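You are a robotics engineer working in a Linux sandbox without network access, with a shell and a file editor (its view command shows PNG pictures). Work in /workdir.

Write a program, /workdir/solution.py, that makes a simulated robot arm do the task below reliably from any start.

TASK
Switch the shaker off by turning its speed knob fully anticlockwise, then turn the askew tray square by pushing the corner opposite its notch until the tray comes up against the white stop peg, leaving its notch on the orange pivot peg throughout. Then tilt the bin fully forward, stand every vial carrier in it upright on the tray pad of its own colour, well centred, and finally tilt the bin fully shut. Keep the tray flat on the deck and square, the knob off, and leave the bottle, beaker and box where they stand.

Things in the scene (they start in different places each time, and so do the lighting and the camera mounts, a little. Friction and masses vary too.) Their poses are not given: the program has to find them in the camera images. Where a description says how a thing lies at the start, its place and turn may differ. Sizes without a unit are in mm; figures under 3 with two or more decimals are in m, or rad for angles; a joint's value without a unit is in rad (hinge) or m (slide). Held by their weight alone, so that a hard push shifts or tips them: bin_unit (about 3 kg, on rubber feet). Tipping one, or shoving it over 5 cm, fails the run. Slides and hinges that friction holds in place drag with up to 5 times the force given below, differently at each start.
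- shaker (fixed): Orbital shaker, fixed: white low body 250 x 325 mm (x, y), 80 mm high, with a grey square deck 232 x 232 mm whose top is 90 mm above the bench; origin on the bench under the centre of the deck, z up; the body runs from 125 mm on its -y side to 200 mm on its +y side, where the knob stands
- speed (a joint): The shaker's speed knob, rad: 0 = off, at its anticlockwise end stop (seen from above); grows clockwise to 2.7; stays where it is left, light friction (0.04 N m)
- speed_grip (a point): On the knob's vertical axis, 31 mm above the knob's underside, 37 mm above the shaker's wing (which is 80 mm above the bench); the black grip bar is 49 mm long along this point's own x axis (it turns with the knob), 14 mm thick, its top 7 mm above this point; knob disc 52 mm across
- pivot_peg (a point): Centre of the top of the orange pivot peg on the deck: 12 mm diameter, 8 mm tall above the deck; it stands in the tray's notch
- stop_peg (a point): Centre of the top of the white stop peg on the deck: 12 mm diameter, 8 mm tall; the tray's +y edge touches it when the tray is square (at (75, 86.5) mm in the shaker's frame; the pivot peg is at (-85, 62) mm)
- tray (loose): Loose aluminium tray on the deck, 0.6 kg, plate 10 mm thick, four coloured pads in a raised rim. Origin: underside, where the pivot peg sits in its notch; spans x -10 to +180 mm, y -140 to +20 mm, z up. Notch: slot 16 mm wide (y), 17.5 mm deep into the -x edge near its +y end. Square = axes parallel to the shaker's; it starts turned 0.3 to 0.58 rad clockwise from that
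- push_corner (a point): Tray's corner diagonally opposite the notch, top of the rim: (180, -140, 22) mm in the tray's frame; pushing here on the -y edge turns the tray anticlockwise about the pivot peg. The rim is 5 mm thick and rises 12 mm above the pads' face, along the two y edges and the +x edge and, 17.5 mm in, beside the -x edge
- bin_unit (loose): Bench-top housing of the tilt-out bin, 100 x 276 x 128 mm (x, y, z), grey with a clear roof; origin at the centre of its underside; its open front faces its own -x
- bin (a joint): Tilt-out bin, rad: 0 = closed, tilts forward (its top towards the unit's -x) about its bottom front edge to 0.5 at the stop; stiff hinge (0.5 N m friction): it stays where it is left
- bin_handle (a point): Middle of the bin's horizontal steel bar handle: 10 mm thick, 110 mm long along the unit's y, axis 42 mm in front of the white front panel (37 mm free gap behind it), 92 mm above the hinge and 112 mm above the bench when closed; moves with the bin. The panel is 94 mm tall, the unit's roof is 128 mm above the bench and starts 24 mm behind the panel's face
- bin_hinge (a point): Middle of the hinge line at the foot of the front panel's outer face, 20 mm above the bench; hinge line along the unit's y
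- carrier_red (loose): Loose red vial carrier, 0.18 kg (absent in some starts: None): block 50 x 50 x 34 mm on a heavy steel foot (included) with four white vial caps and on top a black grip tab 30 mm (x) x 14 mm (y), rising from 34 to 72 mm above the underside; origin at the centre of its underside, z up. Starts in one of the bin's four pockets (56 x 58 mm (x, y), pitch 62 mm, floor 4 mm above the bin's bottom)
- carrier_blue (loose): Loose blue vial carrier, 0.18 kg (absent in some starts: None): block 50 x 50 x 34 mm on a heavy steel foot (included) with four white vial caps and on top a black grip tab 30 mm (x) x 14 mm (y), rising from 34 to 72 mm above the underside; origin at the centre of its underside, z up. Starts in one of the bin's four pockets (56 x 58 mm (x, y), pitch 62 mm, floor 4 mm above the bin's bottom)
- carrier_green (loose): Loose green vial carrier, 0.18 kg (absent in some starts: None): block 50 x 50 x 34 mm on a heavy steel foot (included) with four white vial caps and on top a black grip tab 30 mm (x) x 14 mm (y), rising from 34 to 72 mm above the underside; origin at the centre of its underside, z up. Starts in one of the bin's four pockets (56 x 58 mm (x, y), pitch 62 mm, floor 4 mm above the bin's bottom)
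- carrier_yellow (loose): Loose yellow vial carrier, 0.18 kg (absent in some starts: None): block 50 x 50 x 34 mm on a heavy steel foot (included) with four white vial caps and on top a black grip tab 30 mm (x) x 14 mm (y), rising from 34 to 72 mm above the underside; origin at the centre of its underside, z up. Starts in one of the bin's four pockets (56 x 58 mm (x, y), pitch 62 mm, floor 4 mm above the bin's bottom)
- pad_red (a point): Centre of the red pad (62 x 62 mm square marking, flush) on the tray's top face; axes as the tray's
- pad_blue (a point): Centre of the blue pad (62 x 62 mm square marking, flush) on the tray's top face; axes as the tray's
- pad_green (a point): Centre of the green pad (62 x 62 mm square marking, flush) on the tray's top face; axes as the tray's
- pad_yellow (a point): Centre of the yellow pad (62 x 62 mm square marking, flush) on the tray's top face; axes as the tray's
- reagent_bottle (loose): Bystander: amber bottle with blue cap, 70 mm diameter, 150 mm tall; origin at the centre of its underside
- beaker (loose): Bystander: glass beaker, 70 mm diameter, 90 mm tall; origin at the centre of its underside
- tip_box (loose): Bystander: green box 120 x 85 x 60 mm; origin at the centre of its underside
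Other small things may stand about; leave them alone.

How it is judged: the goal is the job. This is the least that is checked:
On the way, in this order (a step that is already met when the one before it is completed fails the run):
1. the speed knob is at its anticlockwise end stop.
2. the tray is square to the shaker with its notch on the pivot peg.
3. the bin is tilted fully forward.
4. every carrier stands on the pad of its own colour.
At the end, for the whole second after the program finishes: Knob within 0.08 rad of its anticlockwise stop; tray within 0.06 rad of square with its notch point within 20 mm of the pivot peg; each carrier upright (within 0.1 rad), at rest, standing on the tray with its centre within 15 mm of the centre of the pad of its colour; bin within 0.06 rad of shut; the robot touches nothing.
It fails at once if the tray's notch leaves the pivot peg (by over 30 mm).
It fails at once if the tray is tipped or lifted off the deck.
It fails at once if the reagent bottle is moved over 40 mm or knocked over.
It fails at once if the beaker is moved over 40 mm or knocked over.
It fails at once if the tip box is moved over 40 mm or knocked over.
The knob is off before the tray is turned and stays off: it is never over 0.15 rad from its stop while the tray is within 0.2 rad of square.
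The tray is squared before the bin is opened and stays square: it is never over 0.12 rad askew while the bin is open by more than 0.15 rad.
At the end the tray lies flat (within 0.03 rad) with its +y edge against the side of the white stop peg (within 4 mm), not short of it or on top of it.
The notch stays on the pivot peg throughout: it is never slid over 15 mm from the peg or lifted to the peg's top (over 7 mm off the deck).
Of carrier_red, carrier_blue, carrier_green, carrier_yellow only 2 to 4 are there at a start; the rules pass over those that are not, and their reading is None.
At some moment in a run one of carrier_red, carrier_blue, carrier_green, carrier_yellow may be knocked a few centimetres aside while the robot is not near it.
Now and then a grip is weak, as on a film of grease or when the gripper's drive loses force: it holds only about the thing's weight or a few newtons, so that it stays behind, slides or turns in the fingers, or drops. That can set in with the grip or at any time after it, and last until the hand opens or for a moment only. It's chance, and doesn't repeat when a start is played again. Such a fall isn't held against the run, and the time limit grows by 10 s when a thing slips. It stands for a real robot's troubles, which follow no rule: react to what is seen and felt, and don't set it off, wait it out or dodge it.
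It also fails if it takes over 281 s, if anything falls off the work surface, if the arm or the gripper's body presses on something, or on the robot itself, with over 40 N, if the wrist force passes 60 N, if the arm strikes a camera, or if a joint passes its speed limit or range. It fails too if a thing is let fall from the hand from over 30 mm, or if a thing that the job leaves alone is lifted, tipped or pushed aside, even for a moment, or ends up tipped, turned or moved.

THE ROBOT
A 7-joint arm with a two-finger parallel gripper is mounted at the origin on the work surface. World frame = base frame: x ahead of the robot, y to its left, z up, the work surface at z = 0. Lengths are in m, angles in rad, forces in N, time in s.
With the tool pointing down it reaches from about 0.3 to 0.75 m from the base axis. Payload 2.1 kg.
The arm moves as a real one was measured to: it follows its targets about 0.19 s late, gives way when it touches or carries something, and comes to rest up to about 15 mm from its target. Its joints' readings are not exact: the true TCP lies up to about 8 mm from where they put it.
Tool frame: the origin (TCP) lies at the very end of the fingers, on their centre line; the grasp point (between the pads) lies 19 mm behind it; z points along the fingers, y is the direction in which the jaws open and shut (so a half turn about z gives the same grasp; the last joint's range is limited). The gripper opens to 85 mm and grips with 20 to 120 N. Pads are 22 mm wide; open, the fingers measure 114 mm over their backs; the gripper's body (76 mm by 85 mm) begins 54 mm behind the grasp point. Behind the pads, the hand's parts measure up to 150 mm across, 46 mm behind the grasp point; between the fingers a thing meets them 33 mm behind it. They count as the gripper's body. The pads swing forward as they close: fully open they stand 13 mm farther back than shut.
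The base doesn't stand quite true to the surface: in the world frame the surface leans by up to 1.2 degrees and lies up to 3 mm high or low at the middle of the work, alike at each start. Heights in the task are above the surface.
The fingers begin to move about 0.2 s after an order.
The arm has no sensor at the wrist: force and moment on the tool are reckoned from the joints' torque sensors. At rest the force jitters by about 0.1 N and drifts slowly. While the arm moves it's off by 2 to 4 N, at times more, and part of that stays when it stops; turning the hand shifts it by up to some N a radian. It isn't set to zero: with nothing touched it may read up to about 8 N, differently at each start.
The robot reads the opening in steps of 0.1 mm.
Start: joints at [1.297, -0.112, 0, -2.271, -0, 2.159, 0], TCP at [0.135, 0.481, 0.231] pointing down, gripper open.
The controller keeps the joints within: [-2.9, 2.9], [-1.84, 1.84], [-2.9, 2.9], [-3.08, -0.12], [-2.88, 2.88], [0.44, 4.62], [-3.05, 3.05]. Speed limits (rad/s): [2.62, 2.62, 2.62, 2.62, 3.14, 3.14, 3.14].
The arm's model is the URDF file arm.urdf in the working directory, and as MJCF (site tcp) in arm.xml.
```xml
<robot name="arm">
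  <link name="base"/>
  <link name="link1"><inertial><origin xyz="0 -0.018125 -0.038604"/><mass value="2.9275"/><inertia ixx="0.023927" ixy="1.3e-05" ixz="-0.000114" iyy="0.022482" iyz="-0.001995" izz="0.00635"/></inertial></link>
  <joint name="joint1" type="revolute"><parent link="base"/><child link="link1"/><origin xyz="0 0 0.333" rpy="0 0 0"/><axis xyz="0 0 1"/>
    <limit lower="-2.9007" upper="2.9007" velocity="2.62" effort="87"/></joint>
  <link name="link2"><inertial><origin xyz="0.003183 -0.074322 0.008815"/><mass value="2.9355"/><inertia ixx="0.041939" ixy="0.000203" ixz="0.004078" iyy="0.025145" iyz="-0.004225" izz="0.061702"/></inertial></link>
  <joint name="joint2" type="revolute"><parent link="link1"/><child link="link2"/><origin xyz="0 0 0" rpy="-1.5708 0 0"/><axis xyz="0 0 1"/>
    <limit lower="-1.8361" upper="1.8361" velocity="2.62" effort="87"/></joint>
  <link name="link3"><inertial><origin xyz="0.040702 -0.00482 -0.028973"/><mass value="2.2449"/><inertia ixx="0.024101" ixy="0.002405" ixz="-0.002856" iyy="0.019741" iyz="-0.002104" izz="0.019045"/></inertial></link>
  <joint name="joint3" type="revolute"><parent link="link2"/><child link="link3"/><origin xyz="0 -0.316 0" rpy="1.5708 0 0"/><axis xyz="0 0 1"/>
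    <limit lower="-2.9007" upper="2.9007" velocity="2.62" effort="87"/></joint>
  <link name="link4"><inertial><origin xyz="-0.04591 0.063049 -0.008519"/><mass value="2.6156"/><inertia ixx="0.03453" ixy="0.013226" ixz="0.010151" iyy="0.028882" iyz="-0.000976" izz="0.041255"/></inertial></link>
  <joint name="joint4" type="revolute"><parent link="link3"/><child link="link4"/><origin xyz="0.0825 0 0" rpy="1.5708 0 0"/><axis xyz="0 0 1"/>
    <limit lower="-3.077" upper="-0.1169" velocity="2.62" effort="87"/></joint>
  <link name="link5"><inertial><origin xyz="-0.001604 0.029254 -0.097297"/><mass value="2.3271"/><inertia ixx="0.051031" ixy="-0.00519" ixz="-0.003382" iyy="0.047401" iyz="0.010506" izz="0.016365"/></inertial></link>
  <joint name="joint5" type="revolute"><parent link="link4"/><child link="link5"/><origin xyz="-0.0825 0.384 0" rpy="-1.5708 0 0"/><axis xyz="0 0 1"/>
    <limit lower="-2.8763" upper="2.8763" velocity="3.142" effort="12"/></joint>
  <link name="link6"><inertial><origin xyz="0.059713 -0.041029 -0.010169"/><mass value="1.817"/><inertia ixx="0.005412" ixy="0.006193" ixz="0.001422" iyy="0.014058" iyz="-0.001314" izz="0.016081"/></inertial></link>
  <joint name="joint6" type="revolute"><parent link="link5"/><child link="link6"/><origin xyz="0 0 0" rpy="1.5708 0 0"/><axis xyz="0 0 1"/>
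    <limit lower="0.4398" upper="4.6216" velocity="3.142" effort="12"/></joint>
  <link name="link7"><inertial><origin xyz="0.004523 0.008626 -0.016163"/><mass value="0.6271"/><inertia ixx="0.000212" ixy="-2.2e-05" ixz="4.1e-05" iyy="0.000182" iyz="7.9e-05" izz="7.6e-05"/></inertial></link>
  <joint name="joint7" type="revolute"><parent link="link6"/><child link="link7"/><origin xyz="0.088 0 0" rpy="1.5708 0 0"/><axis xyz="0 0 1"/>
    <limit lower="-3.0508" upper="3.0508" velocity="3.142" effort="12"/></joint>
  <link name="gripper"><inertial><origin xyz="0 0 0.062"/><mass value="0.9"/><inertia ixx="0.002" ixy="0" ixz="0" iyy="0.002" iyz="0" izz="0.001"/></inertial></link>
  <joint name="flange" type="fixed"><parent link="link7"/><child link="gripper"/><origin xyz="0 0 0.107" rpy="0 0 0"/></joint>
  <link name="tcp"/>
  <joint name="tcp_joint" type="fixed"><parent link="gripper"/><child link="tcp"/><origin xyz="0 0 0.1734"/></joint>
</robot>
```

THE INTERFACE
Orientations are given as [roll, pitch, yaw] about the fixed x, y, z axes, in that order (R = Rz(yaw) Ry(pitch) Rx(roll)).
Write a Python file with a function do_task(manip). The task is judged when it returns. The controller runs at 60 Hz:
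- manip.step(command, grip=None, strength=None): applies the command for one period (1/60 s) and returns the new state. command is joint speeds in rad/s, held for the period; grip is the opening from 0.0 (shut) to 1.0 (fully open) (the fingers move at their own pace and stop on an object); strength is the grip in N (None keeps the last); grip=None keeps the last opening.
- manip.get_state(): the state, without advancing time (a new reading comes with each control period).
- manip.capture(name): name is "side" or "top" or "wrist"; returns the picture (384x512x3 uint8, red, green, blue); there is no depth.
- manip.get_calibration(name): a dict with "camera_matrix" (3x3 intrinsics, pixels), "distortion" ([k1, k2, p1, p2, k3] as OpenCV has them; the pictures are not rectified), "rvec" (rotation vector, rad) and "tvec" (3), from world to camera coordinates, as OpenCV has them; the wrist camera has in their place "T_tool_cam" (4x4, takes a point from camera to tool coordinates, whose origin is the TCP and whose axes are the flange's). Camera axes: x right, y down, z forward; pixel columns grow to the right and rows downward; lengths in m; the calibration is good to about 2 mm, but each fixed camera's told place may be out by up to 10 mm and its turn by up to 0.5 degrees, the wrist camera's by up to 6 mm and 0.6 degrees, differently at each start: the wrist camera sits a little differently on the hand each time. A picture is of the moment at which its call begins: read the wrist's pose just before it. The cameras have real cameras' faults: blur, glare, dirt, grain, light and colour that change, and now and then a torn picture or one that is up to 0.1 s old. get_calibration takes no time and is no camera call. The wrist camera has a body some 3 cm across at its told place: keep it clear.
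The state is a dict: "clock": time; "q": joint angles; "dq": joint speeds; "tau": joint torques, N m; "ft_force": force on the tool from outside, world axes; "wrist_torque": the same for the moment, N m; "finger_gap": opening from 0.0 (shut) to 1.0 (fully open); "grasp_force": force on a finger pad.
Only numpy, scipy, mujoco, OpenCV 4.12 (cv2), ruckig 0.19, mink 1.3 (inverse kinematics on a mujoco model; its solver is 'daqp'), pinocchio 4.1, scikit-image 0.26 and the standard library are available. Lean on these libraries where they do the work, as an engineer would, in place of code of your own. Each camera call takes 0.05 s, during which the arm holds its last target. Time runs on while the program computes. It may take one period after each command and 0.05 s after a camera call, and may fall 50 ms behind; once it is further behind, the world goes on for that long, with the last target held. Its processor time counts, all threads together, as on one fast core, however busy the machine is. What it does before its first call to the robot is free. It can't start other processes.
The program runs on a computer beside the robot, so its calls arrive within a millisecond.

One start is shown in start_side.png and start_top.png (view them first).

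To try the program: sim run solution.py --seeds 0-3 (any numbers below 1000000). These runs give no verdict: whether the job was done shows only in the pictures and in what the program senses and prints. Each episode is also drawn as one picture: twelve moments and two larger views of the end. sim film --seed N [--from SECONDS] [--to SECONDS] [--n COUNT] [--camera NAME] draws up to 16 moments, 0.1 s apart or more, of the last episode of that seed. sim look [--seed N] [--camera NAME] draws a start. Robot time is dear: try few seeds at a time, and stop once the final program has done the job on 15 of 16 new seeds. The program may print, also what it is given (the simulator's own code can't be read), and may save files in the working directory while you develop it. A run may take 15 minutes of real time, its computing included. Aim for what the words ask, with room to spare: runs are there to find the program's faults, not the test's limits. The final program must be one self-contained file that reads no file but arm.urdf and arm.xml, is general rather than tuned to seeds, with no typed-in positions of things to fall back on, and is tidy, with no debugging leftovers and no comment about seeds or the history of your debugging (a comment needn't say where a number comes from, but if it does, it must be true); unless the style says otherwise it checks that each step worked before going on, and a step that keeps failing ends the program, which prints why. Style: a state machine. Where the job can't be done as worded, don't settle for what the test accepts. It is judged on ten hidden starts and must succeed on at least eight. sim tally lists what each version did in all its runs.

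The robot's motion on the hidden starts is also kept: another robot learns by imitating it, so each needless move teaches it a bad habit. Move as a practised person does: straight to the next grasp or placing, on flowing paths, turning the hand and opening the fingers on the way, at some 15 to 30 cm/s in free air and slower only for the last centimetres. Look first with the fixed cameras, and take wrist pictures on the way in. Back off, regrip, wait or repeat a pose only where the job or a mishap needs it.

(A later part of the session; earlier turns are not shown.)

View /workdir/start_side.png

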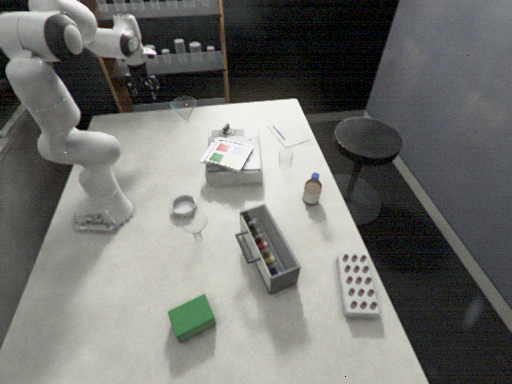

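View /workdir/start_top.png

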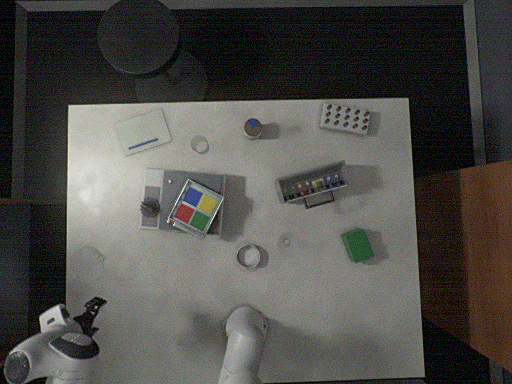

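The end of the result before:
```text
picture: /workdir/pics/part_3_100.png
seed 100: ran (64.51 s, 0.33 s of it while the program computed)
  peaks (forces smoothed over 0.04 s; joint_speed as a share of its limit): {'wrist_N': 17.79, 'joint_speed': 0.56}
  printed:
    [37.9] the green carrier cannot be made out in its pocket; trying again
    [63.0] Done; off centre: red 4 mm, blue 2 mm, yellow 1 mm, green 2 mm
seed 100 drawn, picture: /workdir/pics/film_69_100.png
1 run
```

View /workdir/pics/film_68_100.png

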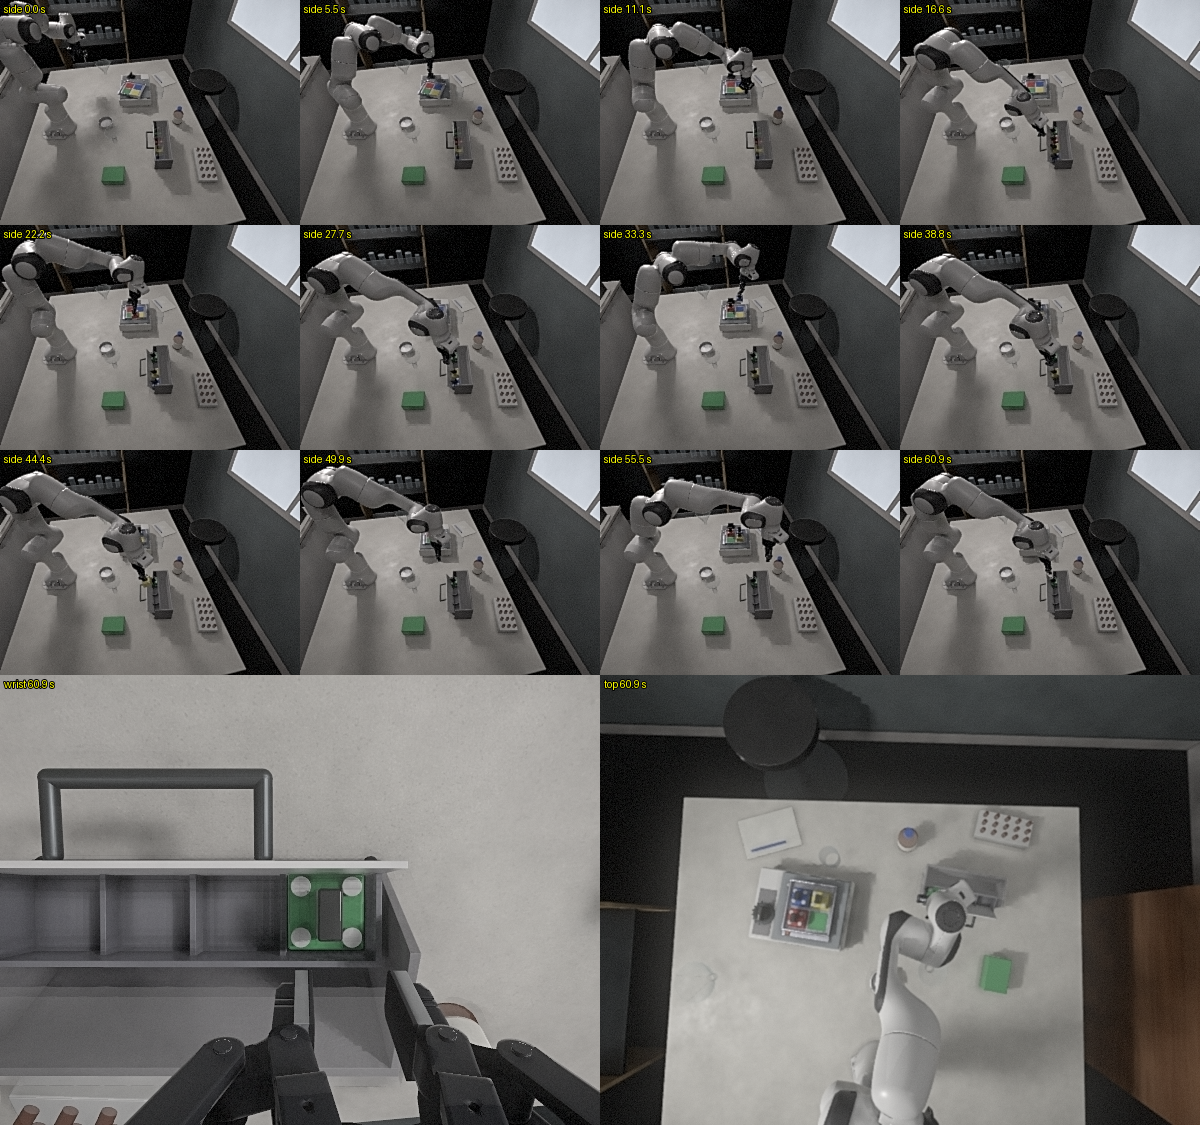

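```bash
cd /workdir && cat > /tmp/a.py <<'E'
import sys; sys.path.insert(0,'/workdir/dev')
from show import *
def T(f,M):
    A=M[:,:3]; B=f[4][:len(M),:3]; R=Rotation.align_vectors(B-B.mean(0),A-A.mean(0))[0].as_matrix(); X=np.eye(4); X[:3,:3]=R; X[:3,3]=B.mean(0)-R@A.mean(0); return X
d=load(100); o=[]
np.set_printoptions(precision=2)
for f in d['fits']:
  if len(f[4]) in (len(BAR),len(BIN)) and d['pics'][f[0]].name=='wrist':
    p=d['pics'][f[0]]; B=T(f,BAR); H=[block_hues(p,B@k) for k in POCKETS]
    print(f[0],'%.1f q%.2f'%(p.t,f[3]),[None if h is None else 'rbgy'[h.argmax()]+'%.2f'%h.max() for h in H],[round(g[3],2) for g in d['fits'] if g[0]==f[0]])
I=[i for i,p in enumerate(d['pics']) if 37.5<p.t<38 and p.name=='wrist'][-1:]+[i for i,p in enumerate(d['pics']) if 45<p.t<50 and p.name=='wrist'][-1:]
grid([shown(d,i,k=1.9) for i in I],2)
E
python /tmp/a.py
```

View /tmp/a.png

```text
6 13.2 q1.00 ['g0.35', 'r1.11', 'y0.45', 'b0.75'] [np.float64(1.0)]
7 13.2 q1.00 ['g0.38', None, 'y0.46', 'b0.75'] [np.float64(1.0)]
8 18.4 q1.00 ['g0.23', 'r0.25', 'y0.55', 'b0.70'] [np.float64(1.0), np.float64(0.73)]
9 18.5 q0.99 ['g0.25', 'r0.25', 'y0.56', 'b0.72'] [np.float64(0.99), np.float64(0.73)]
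13 28.1 q1.00 ['g0.31', 'b0.05', 'y0.38', 'b0.27'] [np.float64(1.0), np.float64(0.74)]
14 28.2 q1.00 ['g0.33', 'b0.05', 'y0.40', 'b0.27'] [np.float64(1.0), np.float64(0.77)]
20 37.8 q0.95 ['g0.11', 'b0.06', 'y0.59', 'b0.08'] [np.float64(0.95), np.float64(0.66)]
21 37.8 q0.93 ['g0.10', 'b0.06', 'y0.60', 'b0.08'] [np.float64(0.93), np.float64(0.68)]
22 38.9 q0.92 ['g0.05', 'b0.06', 'y0.26', 'b0.08'] [np.float64(0.92), np.float64(0.6)]
23 39.0 q0.92 ['g0.04', 'b0.06', 'y0.26', 'b0.07'] [np.float64(0.92), np.float64(0.58)]
29 47.9 q0.97 ['g0.47', 'b0.07', 'b0.08', 'b0.08'] [np.float64(0.97)]
30 48.0 q0.98 ['g0.47', 'b0.07', 'b0.08', 'b0.08'] [np.float64(0.98)]
32 48.9 q0.97 ['g0.16', 'b0.07', 'b0.08', 'b0.08'] [np.float64(0.97), np.float64(0.67)]
33 49.0 q0.95 ['g0.15', 'b0.07', 'b0.08', 'b0.08'] [np.float64(0.95), np.float64(0.67)]
39 57.3 q0.97 ['b0.07', 'b0.08', 'b0.08', 'b0.07'] [np.float64(0.97)]
40 57.4 q0.98 ['b0.07', 'b0.08', 'b0.08', 'b0.08'] [np.float64(0.98)]
```

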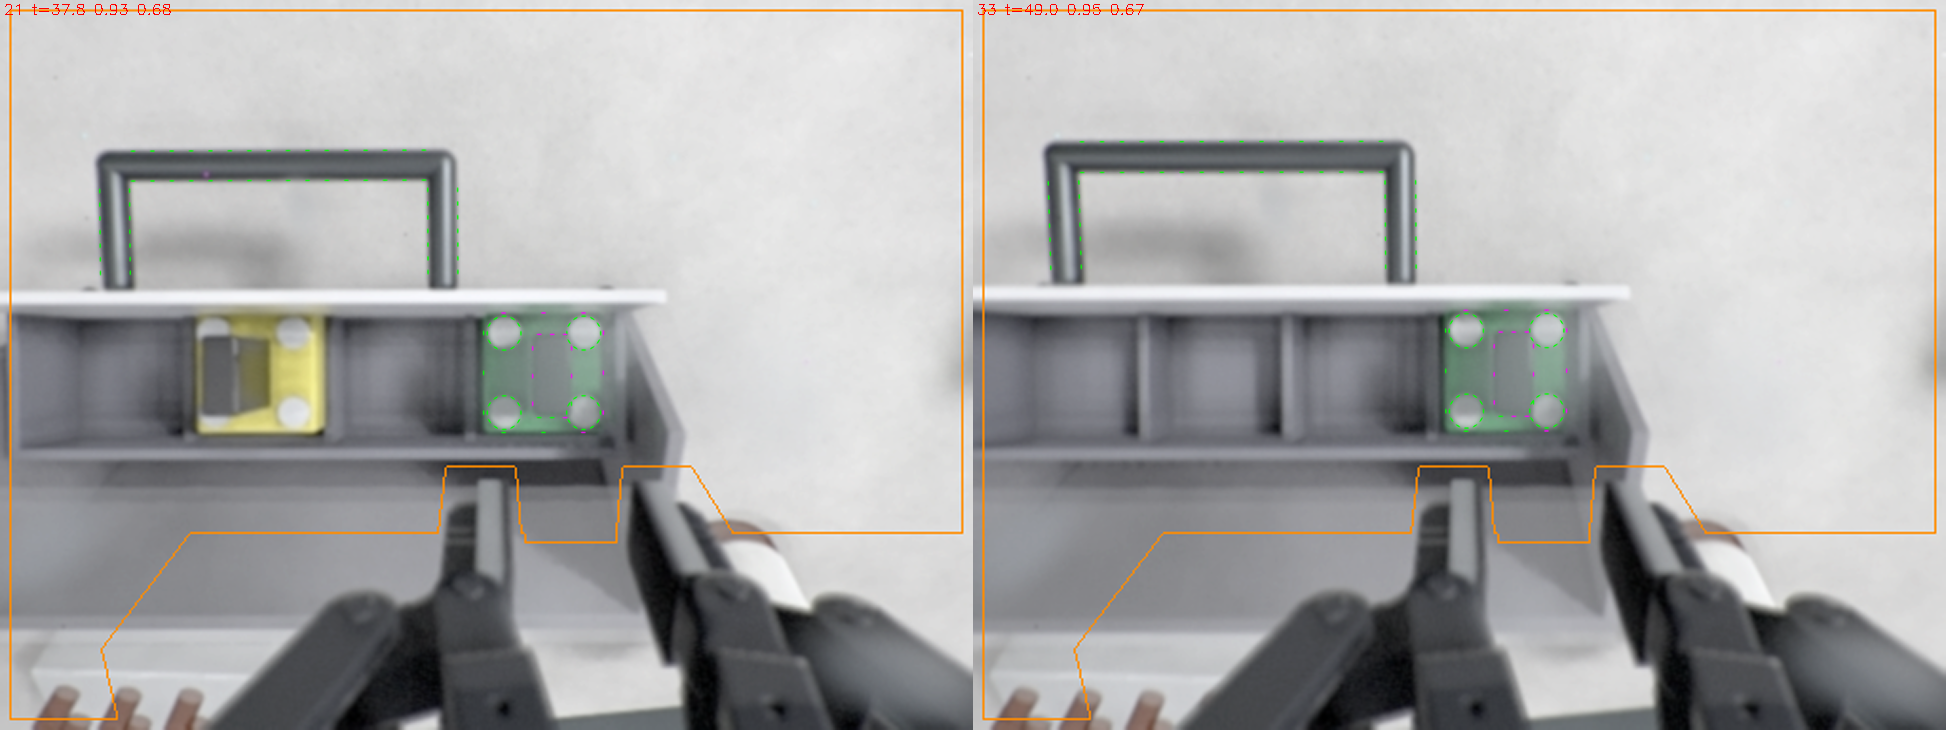

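```bash
cd /workdir && cat > /tmp/a.py <<'E'
import sys; sys.path.insert(0,'/workdir/dev')
from show import *
def T(f,M):
    A=M[:,:3]; B=f[4][:len(M),:3]; R=Rotation.align_vectors(B-B.mean(0),A-A.mean(0))[0].as_matrix(); X=np.eye(4); X[:3,:3]=R; X[:3,3]=B.mean(0)-R@A.mean(0); return X
def bh(pic,carrier):
    side = np.sign((np.linalg.inv(carrier) @ pic.pose)[1, 3])
    spots = np.stack(np.meshgrid(np.linspace(-20, 20, 9), side * np.linspace(3, 21, 5), 34), -1).reshape(1, -1, 3)
    uv = pic.project(apply(carrier, spots / 1000)); seen = pic.sees(uv)
    return np.percentile(hues(pic.sample(uv))[seen],80, axis=0) if seen.mean() > 0.4 else None
for s in (100,0,1,2,3,7,8,9,10,11,12,13,14,15):
  d=load(s); print('seed',s)
  for fn in (block_hues,bh):
    rows=[];last=-9
    for f in d['fits']:
      if f[0]<len(d['pics']) and len(f[4]) in (len(BAR),len(BIN),len(BIN)+len(PANEL_FACE)) and f[3]>.6 and d['pics'][f[0]].t>last+1:
        p=d['pics'][f[0]]; last=p.t; B=T(f,BAR); rows.append([fn(p,B@k) for k in POCKETS])
    print('   ',' | '.join(' '.join('-' if r[k] is None else 'rbgy'[r[k].argmax()]+'%.0f'%(100*r[k].max()) for r in rows) for k in range(4)))
E
python /tmp/a.py
```

```text
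seed 100
    g10 g35 g23 g31 g11 g5 g47 g15 b7 b4 | r28 r111 r25 b5 b6 b6 b7 b7 b8 b3 | y23 y45 y55 y38 y59 y26 b8 b8 b8 b4 | b25 b75 b70 b27 b8 b8 b8 b8 b7 b2
    g15 g27 g23 g31 g15 g8 g48 g17 b8 b9 | r48 r95 r33 b5 b8 b7 b9 b8 b9 b10 | y40 y60 y54 y40 y60 y31 b8 b8 b8 b9 | b44 b80 b69 b35 b9 b8 b8 b8 b8 b11
seed 0
    g1 g35 g42 g41 g39 b1 b0 | b4 b3 b0 b1 b1 - b0 | b5 b2 b1 b1 b1 b1 b1 | b29 b61 b48 b1 b2 b1 b1
    g3 g36 - g40 g39 b2 b3 | b5 b3 b1 b1 b2 b1 b3 | b5 b3 b3 b1 b1 b1 y2 | b33 b54 b48 b2 b2 b2 y3
seed 1
    r27 r92 r88 b4 b5 b7 b7 b2 | y31 - y55 y53 y54 b7 b8 b0 | g21 g49 g45 g42 b5 b7 b8 b2 | b1 b8 b9 b5 b5 b6 b8 b4
    r29 r67 r87 b5 b7 b8 b8 b3 | y32 y55 y53 y55 y53 b8 b9 b3 | g25 g48 g45 g39 b6 b8 b8 b3 | b1 b8 b9 b5 b6 b8 b8 b8
seed 2
    b20 b34 b42 b42 b44 b44 b2 g28 b2 b2 g-0 | r22 r40 r57 r58 b1 b0 b2 b0 b2 - y1 | r-0 b2 b0 b0 b0 b0 b1 b0 b1 b1 y1 | g21 g36 g29 g29 g36 g37 g26 b0 b1 b1 y0
    b26 b35 b42 b41 b42 b42 b3 g27 b2 b2 b3 | r40 r38 r56 r57 b1 b1 b2 b1 b2 b3 b3 | r3 b2 b0 b1 b0 g0 b2 b1 b2 b2 b2 | g23 g30 g30 g30 g34 g34 g25 b1 b2 b2 b3
seed 3
    y19 y51 y55 y51 y52 b8 b3 | b6 b8 b6 b7 b7 b8 b3 | g25 g50 g56 g46 b7 b7 b1 | r32 r106 r86 b7 b8 b8 b6
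    y31 y54 - y55 y54 b8 b9 | b7 b9 b7 b7 b7 - b9 | g29 g49 g59 g48 b8 b8 b7 | r39 r97 r88 b8 b8 b9 b10
seed 7
    r43 r88 r95 b3 b5 b2 b3 y0 | g11 - g45 g36 g39 b4 - g0 | b38 b58 b71 b74 b5 b4 b4 - | y31 y53 y56 y53 y53 y54 b4 b4
    r52 r71 r95 b5 b5 b5 b4 b5 | g26 - g43 g36 g38 b4 - b6 | b42 b68 b70 b71 b6 b4 b4 b5 | y38 y52 y55 y52 y52 y53 b4 b7
seed 8
    b6 b7 b6 b4 b5 b5 b4 b7 b6 g0 | g13 - g44 g38 g37 g40 g41 b6 b7 b3 | r40 r82 r84 r84 r81 b6 b5 b7 b6 - | b6 b7 b7 b5 b7 b7 b6 b7 b7 b3
    b7 b7 b7 b5 b6 b5 b5 b7 b6 y2 | g25 g42 g43 g40 g39 g41 g41 b7 b7 b8 | r50 r83 r82 r83 r83 b7 b5 b7 b7 y2 | b8 b8 b8 b6 b7 b7 b6 b8 b7 b8
seed 9
    b3 b6 b4 b5 b4 b5 b5 b4 | y22 - y33 y31 y37 - - b3 | r18 r48 r52 b5 b4 b5 b1 b2 | g9 g26 g31 g26 b4 b5 b5 b4
    b7 b6 b4 - b5 b6 b6 b6 | y27 y40 y34 y32 y37 - - b5 | r27 r47 r52 b6 b4 b5 b4 b6 | g16 g21 g30 g29 b4 b6 b5 b6
seed 10
    b47 b74 b72 b4 b5 b6 - | y45 - y57 y61 y61 b6 b3 | g17 g42 g43 g44 b5 b6 - | b7 b6 b6 b6 b6 b7 b4
    b51 b68 b69 b5 b5 b6 b2 | y46 y59 y56 y64 y59 b7 b8 | g20 g40 g43 g44 b6 b6 b2 | b8 b7 b7 b6 b6 b7 b8
seed 11
    b2 b6 b5 b5 b5 b3 | r25 - r47 b4 b5 b2 | b3 b7 b5 b5 b5 b3 | g21 g46 g44 g22 b5 b3
    b2 b6 b5 b6 b6 b4 | r22 r74 r49 b4 b6 b7 | b3 b7 b5 b5 b6 b7 | g20 g44 g45 g23 b6 b9
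seed 12
    g8 g50 g46 g63 g41 b2 b2 b0 | r35 - r70 b2 b2 b2 b2 r2 | y32 y57 y49 y59 y59 y49 b2 r2 | b28 b76 b67 b66 b3 b2 b3 b0
    g17 g58 g49 - g41 b3 b3 b2 | r40 r116 r74 b2 b3 b3 b2 y2 | y36 y59 y49 y65 y60 y50 b3 b3 | b40 b75 b68 b68 b3 b3 b3 b4
seed 13
    y32 y51 y56 y60 y57 y61 y57 b4 r0 | b34 - b55 b56 b69 b2 b4 - r0 | r58 r105 r105 r107 b4 b4 b4 b4 r0 | g25 g52 g43 g46 g44 g51 b5 b5 b2
    y33 y53 y61 y62 y57 - y56 b5 b6 | b32 b72 b70 b68 b70 b3 b4 - b5 | r49 r85 r104 r103 b5 b4 b5 b5 b6 | g23 g46 g44 g45 g43 g50 b5 b5 b7
seed 14
    g9 g36 g47 g35 g36 g45 b3 b3 g1 | b35 b62 b54 b51 b48 b2 b3 - g2 | y31 y48 y43 y47 y48 y54 y41 b1 g2 | r51 r85 r73 b3 b3 b4 b3 b4 g2
    g13 g34 g49 g36 g35 g42 b3 b5 b3 | b35 b61 b52 b54 b52 b3 b3 b5 g3 | y33 y47 y46 y47 y47 y51 y47 b4 g3 | r50 r86 r74 b4 b4 b5 b4 b4 b4
seed 15
    g1 b6 b7 b8 b8 b9 b3 | y39 y52 y55 y48 b10 b11 b8 | r44 r88 r78 b9 b9 b9 - | b2 b8 b8 b9 b9 b8 b8
    y1 b6 b8 b9 b9 b10 b7 | y44 y46 y58 y50 b11 b11 b11 | r58 r83 r76 b10 b10 b10 b5 | b4 b10 b10 b10 b10 b10 b11
```

```bash
cd /workdir && cat > /tmp/e.py <<'E'
import sys; sys.path.insert(0,'/workdir/dev')
from ed import *
rep('''    def read_pockets(self, pic, bin_frame):
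''','''    def read_pockets(self, pic, bin_frame):
        """Keep the strongest hues seen in each pocket, since glare can wash a colour out of any one view."""
''')
rep('self.pockets[number] = seen','self.pockets[number] = np.maximum(self.pockets[number], seen)')
rep('.max() > 0.14}','.max() > 0.18}')
rep('''        if not seen or self.in_bin().get(colour) != number:
            if colour in self.handled or (not seen and colour in self.in_bin()):
                self.lost[colour] = pocket[:3, 3]
''','''        if not seen:
            if colour in self.handled or self.pockets[number].max() > 0.28:
                self.lost[colour] = pocket[:3, 3]
            self.pockets[number] = 0
''')
rep('''            return fit_frame(pic, search_carrier(pic, colour, guess, 24), CARRIER[colour],
                             (4, 4, 8, 0.1, 0.1, 0.1), search=6, zooms=(0.94, 1, 1.06))
''','''            starts = (search_carrier(pic, colour, guess, 24), 6), (guess, 18)
            return best_fit([fit_frame(pic, start, CARRIER[colour], (4, 4, 8, 0.1, 0.1, 0.1),
                                       search=search, zooms=(0.94, 1, 1.06)) for start, search in starts])
''')
save()
E
python /tmp/e.py; sim run solution.py --seeds 100,104-106
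```

```text
seed 100: ran (62.46 s, 0.14 s of it while the program computed)
  peaks (forces smoothed over 0.04 s; joint_speed as a share of its limit): {'wrist_N': 17.69, 'joint_speed': 0.56}
  printed:
    Done; off centre: red 5 mm, blue 2 mm, green 1 mm, yellow 1 mm
seed 104: ran (75.61 s, 0.16 s of it while the program computed)
  peaks (forces smoothed over 0.04 s; joint_speed as a share of its limit): {'wrist_N': 18.7, 'joint_speed': 0.56}
  printed:
    the blue pad is not free; trying again
    the red carrier is not centred on its pad; trying again
    Done; off centre: red 3 mm, blue 2 mm, green 1 mm, yellow 2 mm
seed 105: ran (55.56 s, 0.14 s of it while the program computed)
  peaks (forces smoothed over 0.04 s; joint_speed as a share of its limit): {'wrist_N': 16.78, 'joint_speed': 0.56}
  printed:
    the green carrier is not centred on its pad; trying again
    Done; off centre: blue 4 mm, yellow 3 mm, green 2 mm
seed 106: ran (57.96 s, 0.14 s of it while the program computed)
  peaks (forces smoothed over 0.04 s; joint_speed as a share of its limit): {'wrist_N': 17.37, 'joint_speed': 0.56}
  printed:
    the blue carrier is not centred on its pad; trying again
    Done; off centre: green 4 mm, yellow 2 mm, blue 2 mm
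seed 100 drawn, picture: /workdir/pics/film_73_100.png
seed 104 drawn, picture: /workdir/pics/film_73_104.png
seed 105 drawn, picture: /workdir/pics/film_73_105.png
seed 106 drawn, picture: /workdir/pics/film_73_106.png
4 run
```

```bash
cd /workdir && sim run solution.py --seeds 107-110 | grep -v drawn; cat > dev/ends.py <<'E'
import cv2,sys,glob,numpy as np,os
o=[]
for s in sys.argv[1:]:
    f=max(glob.glob(f'/workdir/pics/film_*_{s}.png'),key=os.path.getmtime); im=cv2.imread(f); top=im[675:,600:]; w=im[675:,:600]
    hsv=cv2.cvtColor(top,cv2.COLOR_BGR2HSV); m=((hsv[...,1]>90)&(hsv[...,2]>60)).astype(np.float32); m[:170]=0; m[:,290:]=0; m[:,:120]=0; m[320:]=0
    _,_,_,(x,y)=cv2.minMaxLoc(cv2.blur(m,(45,45)))
    c=cv2.resize(top[y-50:y+50,x-65:x+55],(384,320),interpolation=cv2.INTER_CUBIC); c=(255*(c/c.max())**.8).astype(np.uint8)
    t=np.vstack([c,cv2.resize(w[120:400],(384,180))]); cv2.putText(t,s,(5,20),0,.7,(0,0,255),2); o.append(t)
o+=[np.zeros_like(o[0])]*(-len(o)%4)
cv2.imwrite('/tmp/a.png',np.vstack([np.hstack(o[i:i+4]) for i in range(0,len(o),4)]))
E
python dev/ends.py 100 104 105 106 107 108 109 110
```

View /tmp/a.png

```text
seed 107: ran (43.75 s, 0.15 s of it while the program computed)
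  peaks (forces smoothed over 0.04 s; joint_speed as a share of its limit): {'wrist_N': 17.67, 'joint_speed': 0.56}
  printed:
    Done; off centre: blue 3 mm, green 2 mm
seed 108: ran (73.36 s, 0.14 s of it while the program computed)
  peaks (forces smoothed over 0.04 s; joint_speed as a share of its limit): {'wrist_N': 17.38, 'joint_speed': 0.56}
  printed:
    the blue carrier is not centred on its pad; trying again
    Done; off centre: red 5 mm, green 1 mm, yellow 2 mm, blue 1 mm
seed 109: ran (42.71 s, 0.14 s of it while the program computed)
  peaks (forces smoothed over 0.04 s; joint_speed as a share of its limit): {'wrist_N': 18.28, 'joint_speed': 0.56}
  printed:
    Done; off centre: blue 1 mm, yellow 1 mm
seed 110: ran (40.97 s, 0.15 s of it while the program computed)
  peaks (forces smoothed over 0.04 s; joint_speed as a share of its limit): {'wrist_N': 17.86, 'joint_speed': 0.53}
  printed:
    Done; off centre: blue 2 mm, green 1 mm
4 run
Traceback (most recent call last):
  File "/workdir/dev/ends.py", line 7, in <module>
    c=cv2.resize(top[y-50:y+50,x-65:x+55],(384,320),interpolation=cv2.INTER_CUBIC); c=(255*(c/c.max())**.8).astype(np.uint8)
cv2.error: OpenCV(4.12.0) /io/opencv/modules/imgproc/src/resize.cpp:4208: error: (-215:Assertion failed) !ssize.empty() in function 'resize'
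```

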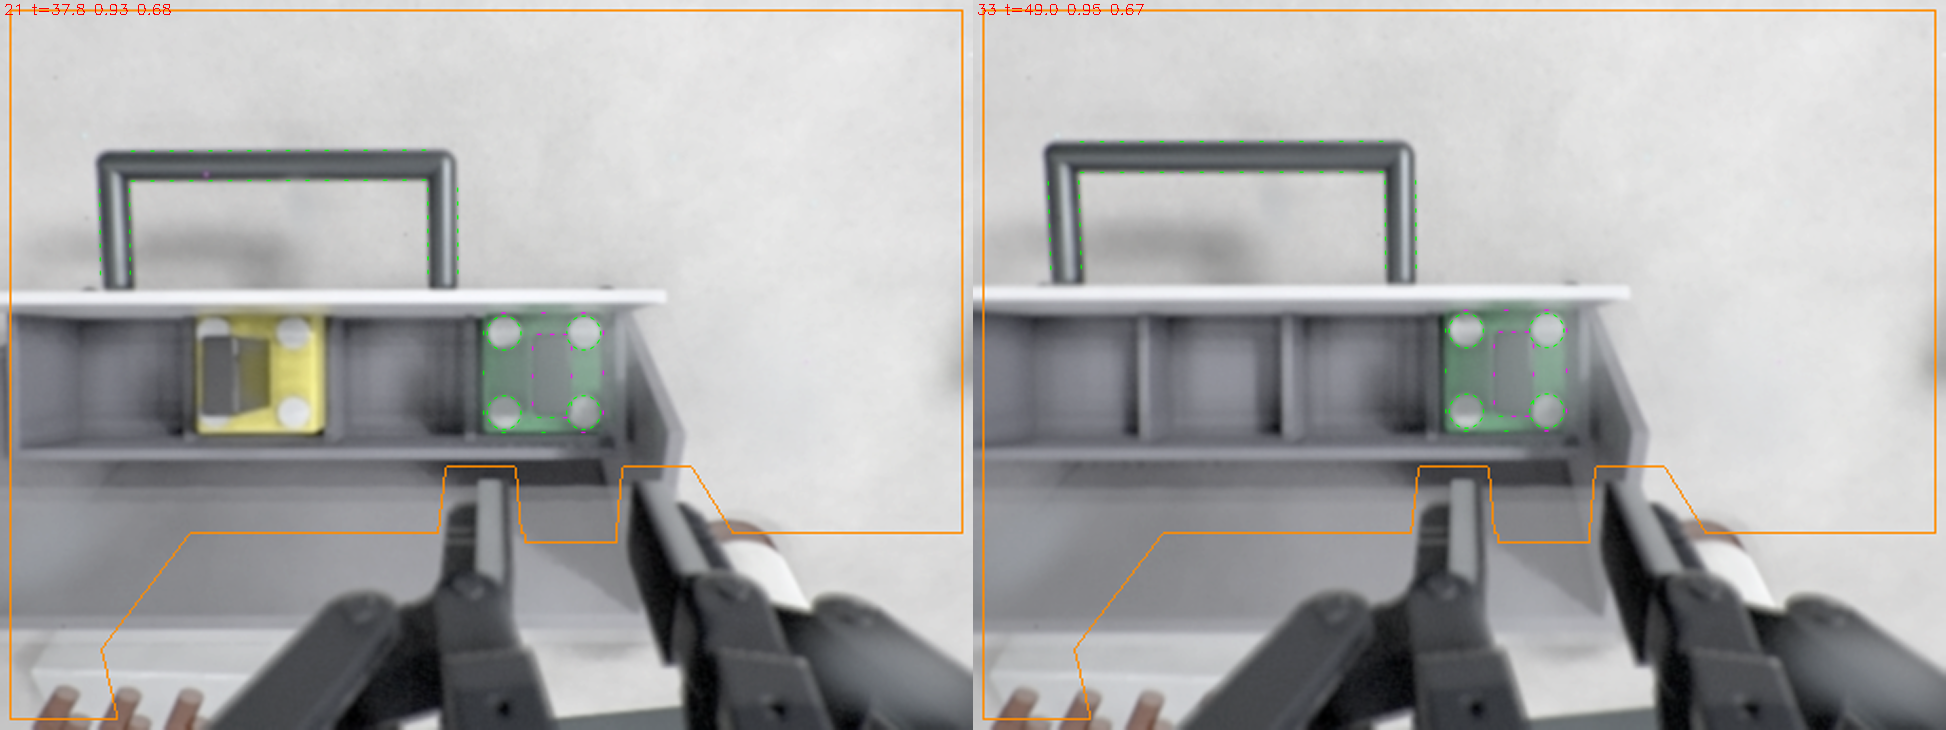

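```bash
cd /workdir && sed -i 's/(hsv\[...,1\]>90)&(hsv\[...,2\]>60)/(hsv[...,1]>50)\&(hsv[...,2]>50)/; s/    _,_,_,(x,y)=.*/    _,v,_,(x,y)=cv2.minMaxLoc(cv2.blur(m,(45,45))); x,y=(x,y) if v>0 else (215,240)/' dev/ends.py && python dev/ends.py 100 104 105 106 107 108 109 110
```

View /tmp/a.png

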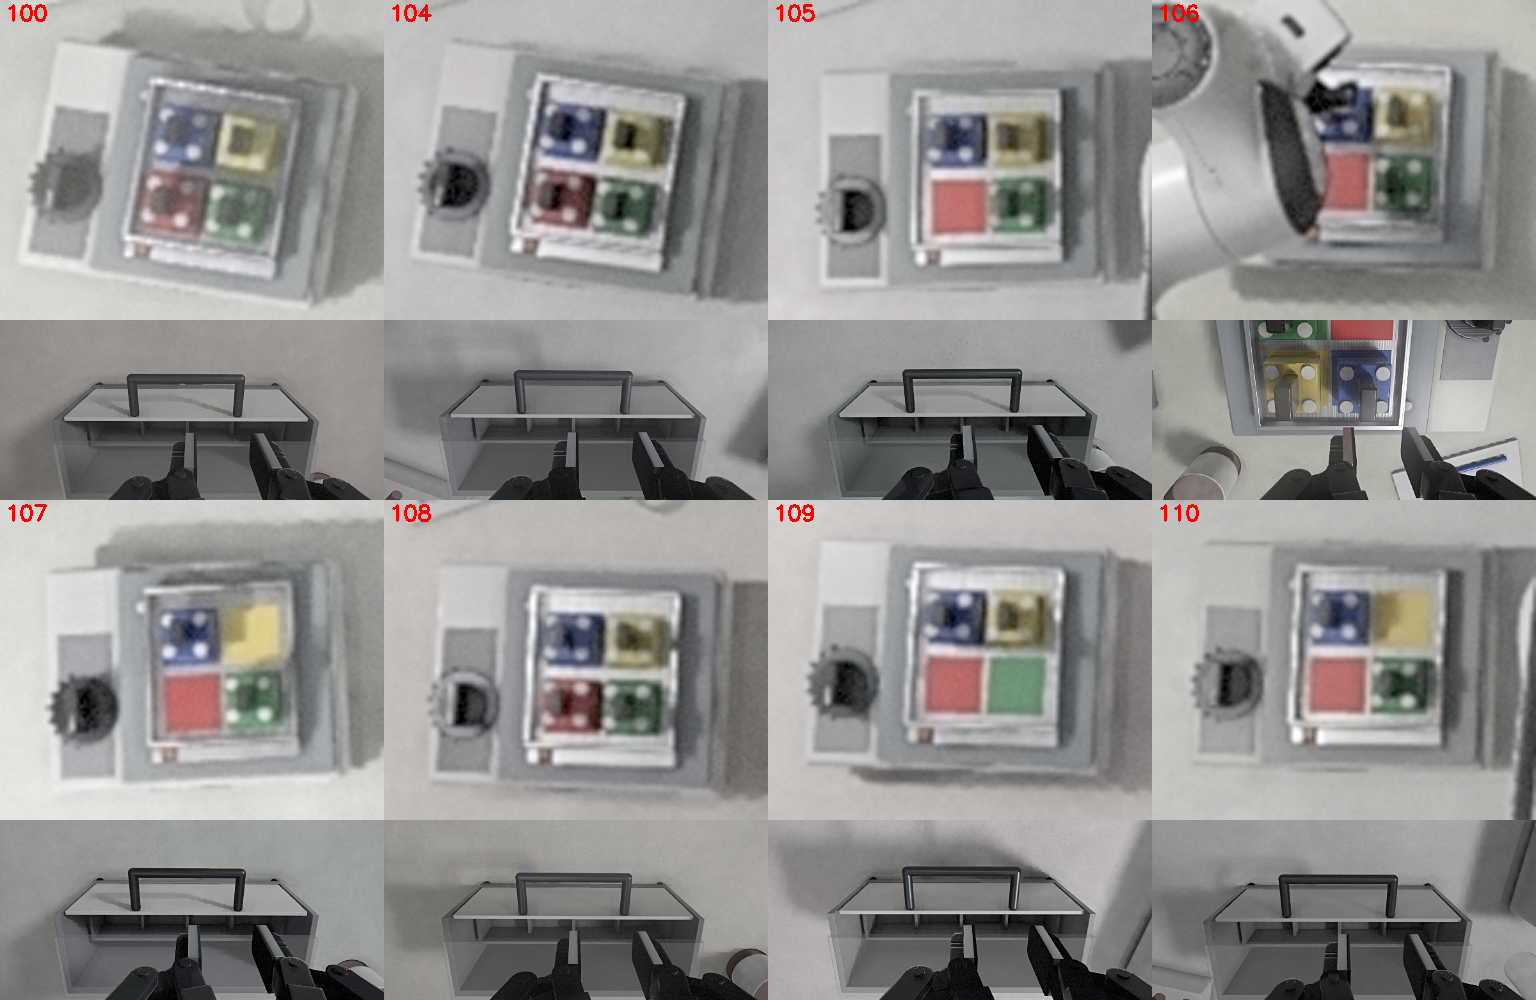

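```bash
cd /workdir && sim run solution.py --seeds 111-115 | grep -v drawn
```

```text
seed 111: ran (54.18 s, 0.15 s of it while the program computed)
  peaks (forces smoothed over 0.04 s; joint_speed as a share of its limit): {'wrist_N': 17.62, 'joint_speed': 0.56}
  printed:
    the green pad is not free; trying again
    the red carrier is not centred on its pad; trying again
    Done; off centre: red 3 mm, green 3 mm
seed 112: ran (72.52 s, 0.15 s of it while the program computed)
  peaks (forces smoothed over 0.04 s; joint_speed as a share of its limit): {'wrist_N': 17.71, 'joint_speed': 0.56}
  printed:
    the yellow carrier slipped from the fingers; trying again
    the red carrier is not centred on its pad; trying again
    the red carrier slipped from the fingers; trying again
    the red carrier is not centred on its pad; trying again
    the green carrier is not centred on its pad; trying again
    Done; off centre: yellow 1 mm, red 1 mm, green 1 mm
seed 113: ran (57.92 s, 0.15 s of it while the program computed)
  peaks (forces smoothed over 0.04 s; joint_speed as a share of its limit): {'wrist_N': 17.9, 'joint_speed': 0.51}
  printed:
    Done; off centre: red 2 mm, blue 1 mm, green 2 mm, yellow 1 mm
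seed 114: ran (53.89 s, 0.16 s of it while the program computed)
  peaks (forces smoothed over 0.04 s; joint_speed as a share of its limit): {'wrist_N': 17.17, 'joint_speed': 0.56}
  printed:
    Done; off centre: red 2 mm, blue 0 mm, yellow 1 mm
seed 115: ran (62.59 s, 0.14 s of it while the program computed)
  peaks (forces smoothed over 0.04 s; joint_speed as a share of its limit): {'wrist_N': 18.77, 'joint_speed': 0.56}
  printed:
    the blue carrier slipped from the fingers; trying again
    the blue carrier is not centred on its pad; trying again
    Done; off centre: green 3 mm, yellow 2 mm, blue 1 mm
5 run
```

```bash
cd /workdir && sim run solution.py --seeds 116-119 | grep -v drawn; python dev/ends.py 111 112 113 114 115 116 117 118 119; sim tally | tail -12
```

View /tmp/a.png

```text
seed 116: ran (68.5 s, 0.17 s of it while the program computed)
  peaks (forces smoothed over 0.04 s; joint_speed as a share of its limit): {'wrist_N': 17.94, 'joint_speed': 0.56}
  printed:
    the green carrier is not centred on its pad; trying again
    Done; off centre: red 2 mm, blue 2 mm, yellow 1 mm, green 3 mm
seed 117: ran (68.7 s, 0.15 s of it while the program computed)
  peaks (forces smoothed over 0.04 s; joint_speed as a share of its limit): {'wrist_N': 17.59, 'joint_speed': 0.56}
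  printed:
    the red carrier is not centred on its pad; trying again
    Done; off centre: blue 1 mm, green 4 mm, yellow 2 mm, red 1 mm
seed 118: ran (52.2 s, 0.15 s of it while the program computed)
  peaks (forces smoothed over 0.04 s; joint_speed as a share of its limit): {'wrist_N': 16.88, 'joint_speed': 0.56}
  printed:
    the blue carrier is not centred on its pad; trying again
    Done; off centre: green 2 mm, blue 1 mm
seed 119: ran (67.13 s, 0.15 s of it while the program computed)
  peaks (forces smoothed over 0.04 s; joint_speed as a share of its limit): {'wrist_N': 17.65, 'joint_speed': 0.56}
  printed:
    the yellow pad is not free; trying again
    the blue carrier is not centred on its pad; trying again
    Done; off centre: red 3 mm, blue 2 mm, yellow 2 mm
4 run
version 4, dev/rec.py: 1 runs, on seeds 4; peak wrist force 22 N, highest fall 0 mm, largest shift of a thing to be left alone 0 mm
version 5, dev/rec.py: 1 runs, on seeds 4; peak wrist force 22 N, highest fall 1 mm, largest shift of a thing to be left alone 0 mm
version 6, dev/binonly.py: 4 runs, on seeds 3-6; peak wrist force 21 N, highest fall 0 mm, largest shift of a thing to be left alone 0 mm
version 7, dev/post.py: 2 runs, on seeds 4-5; peak wrist force 19 N, highest fall 0 mm, largest shift of a thing to be left alone 0 mm
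version 8, dev/rec.py: 8 runs, on seeds 0-3,7-9; peak wrist force 66 N, highest fall 1 mm, largest shift of a thing to be left alone 0 mm
version 9, dev/rec.py: 10 runs, on seeds 1,7,9-15,100; peak wrist force 19 N, highest fall 1 mm, largest shift of a thing to be left alone 0 mm
version 10, dev/drop.py: 2 runs, on seeds 2,7; peak wrist force 18 N, highest fall 148 mm, largest shift of a thing to be left alone 0 mm
version 11, dev/drop.py: 6 runs, on seeds 3,7,12-13; peak wrist force 18 N, highest fall 165 mm, largest shift of a thing to be left alone 0 mm
version 12, dev/weak.py: 2 runs, on seeds 0,8; peak wrist force 26 N, highest fall 20 mm, largest shift of a thing to be left alone 0 mm
version 13, dev/weak2.py: 2 runs, on seeds 0,14; peak wrist force 20 N, highest fall 14 mm, largest shift of a thing to be left alone 0 mm
version 14, solution.py: 4 runs, on seeds 100-103; peak wrist force 18 N, highest fall 0 mm, largest shift of a thing to be left alone 0 mm
version 15, solution.py as it stands: 17 runs, on seeds 100,104-119; peak wrist force 19 N, highest fall 10 mm, largest shift of a thing to be left alone 0 mm
```

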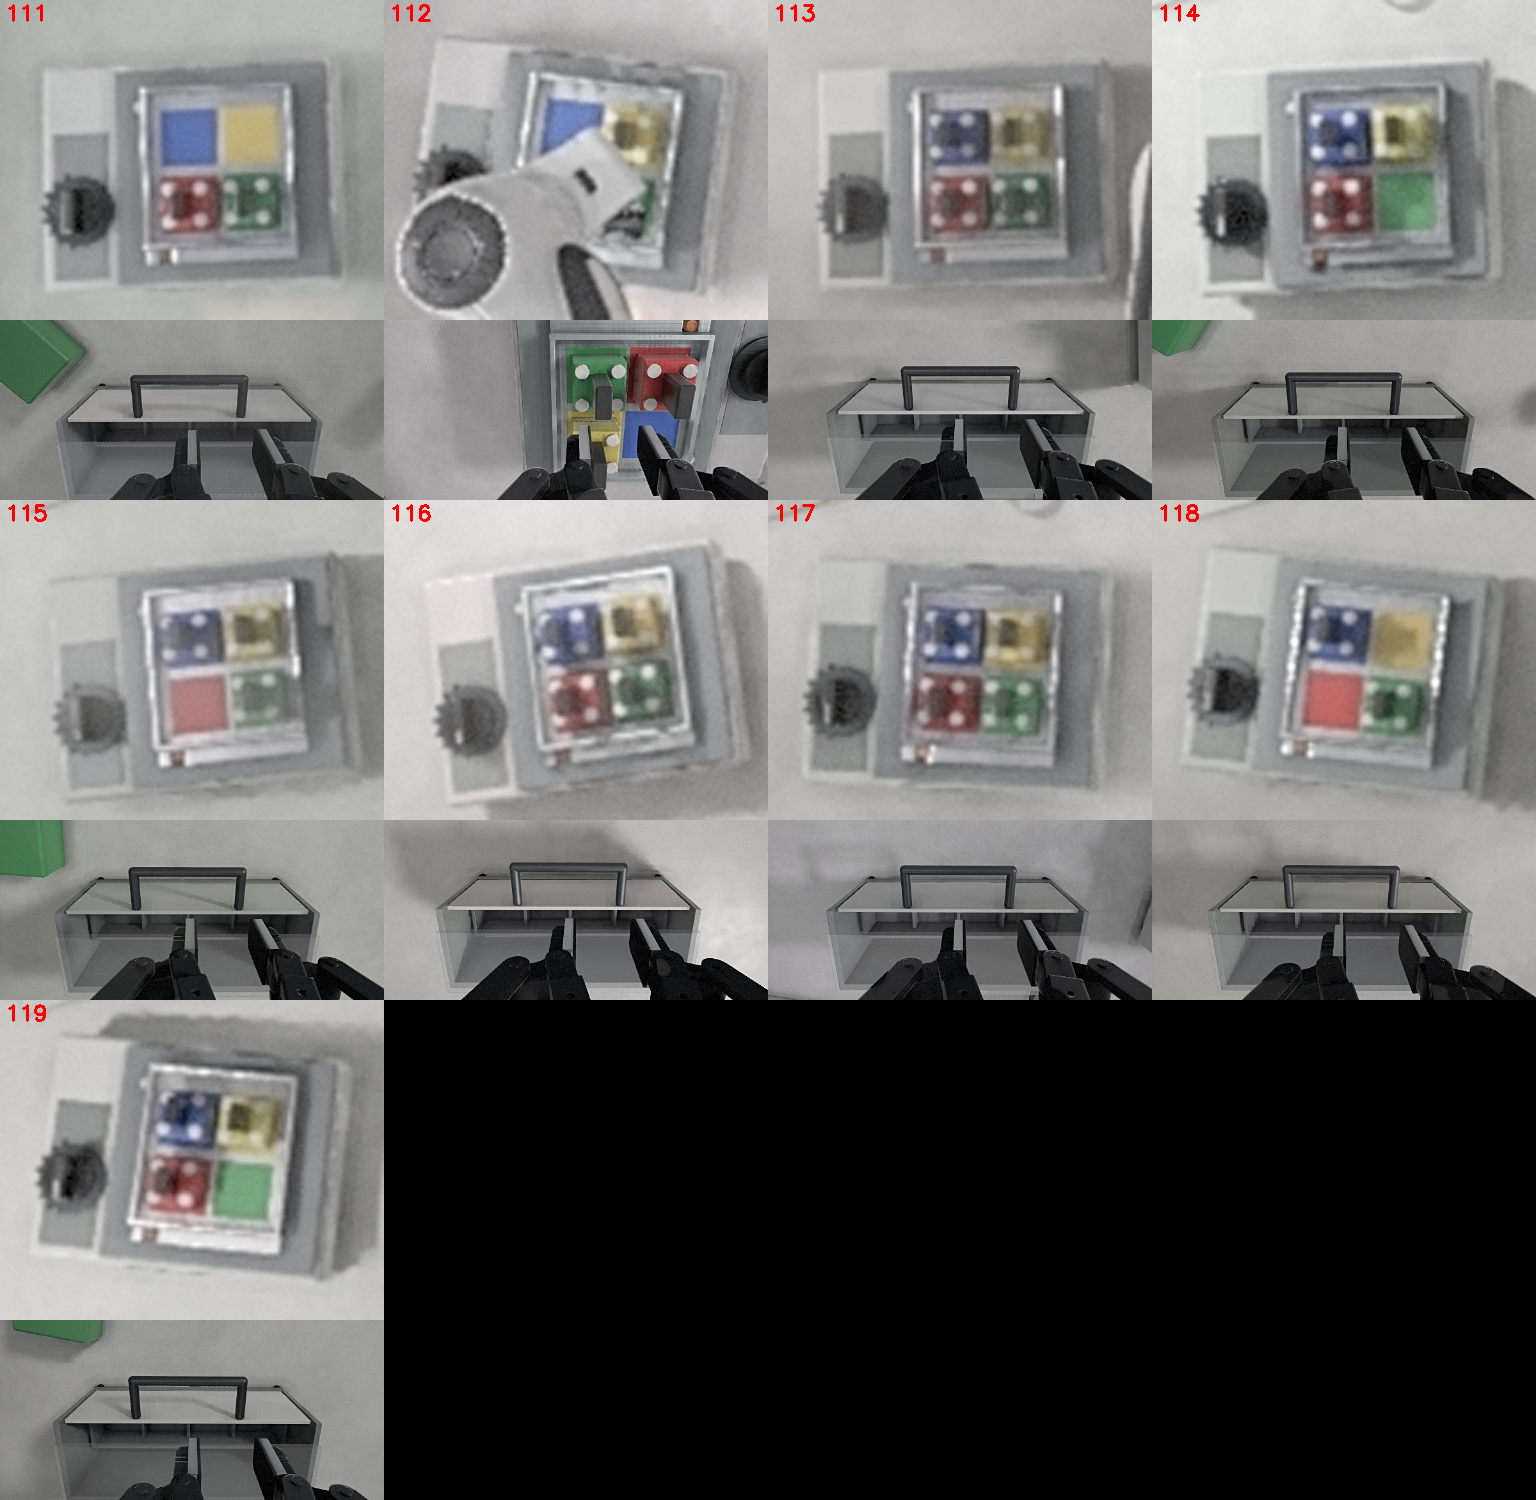

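```bash
cd /workdir && python - <<'E'
import cv2,glob,numpy as np
o=[cv2.resize(cv2.imread(glob.glob(f'pics/film_*_{s}.png')[0])[800:1050,700:1100],None,fx=2.2,fy=2.2,interpolation=cv2.INTER_CUBIC) for s in (106,112)]
cv2.imwrite('/tmp/a.png',np.hstack(o))
E
grep -n "print\|seed\|open(\|\.xml\|^import\|^from" solution.py; wc -l solution.py; awk 'length>120' solution.py; python - <<'E'
import ast,re
s=open('/workdir/solution.py').read(); t=ast.parse(s)
names=[n.name for n in ast.walk(t) if isinstance(n,(ast.FunctionDef,ast.ClassDef))]+re.findall(r'^([A-Z_]+) =',s,re.M)
print('unused:',[n for n in names if len(re.findall(r'\b'+n+r'\b',s))<2])
E
```

View /tmp/a.png

```text
2:from collections import Counter, deque
4:import cv2
5:import mink
6:import mujoco
7:import numpy as np
8:import ruckig
9:from scipy.spatial.transform import Rotation
124:        self.model = mujoco.MjModel.from_xml_path("arm.xml")
726:        print(f"{why}; trying again")
1101:        print(f"Done; off centre: {offsets}")
1356:        print(f"Stopped: {failure}")
1356 solution.py
unused: ['do_task']
```

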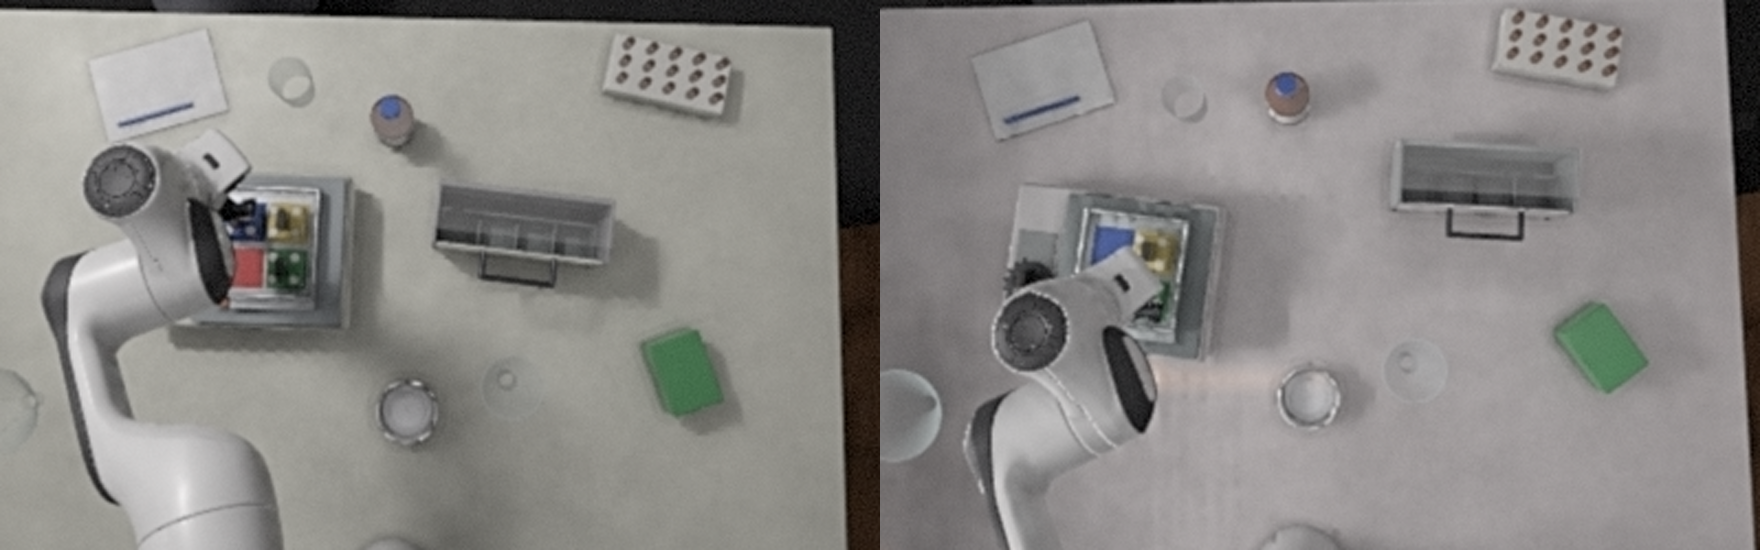

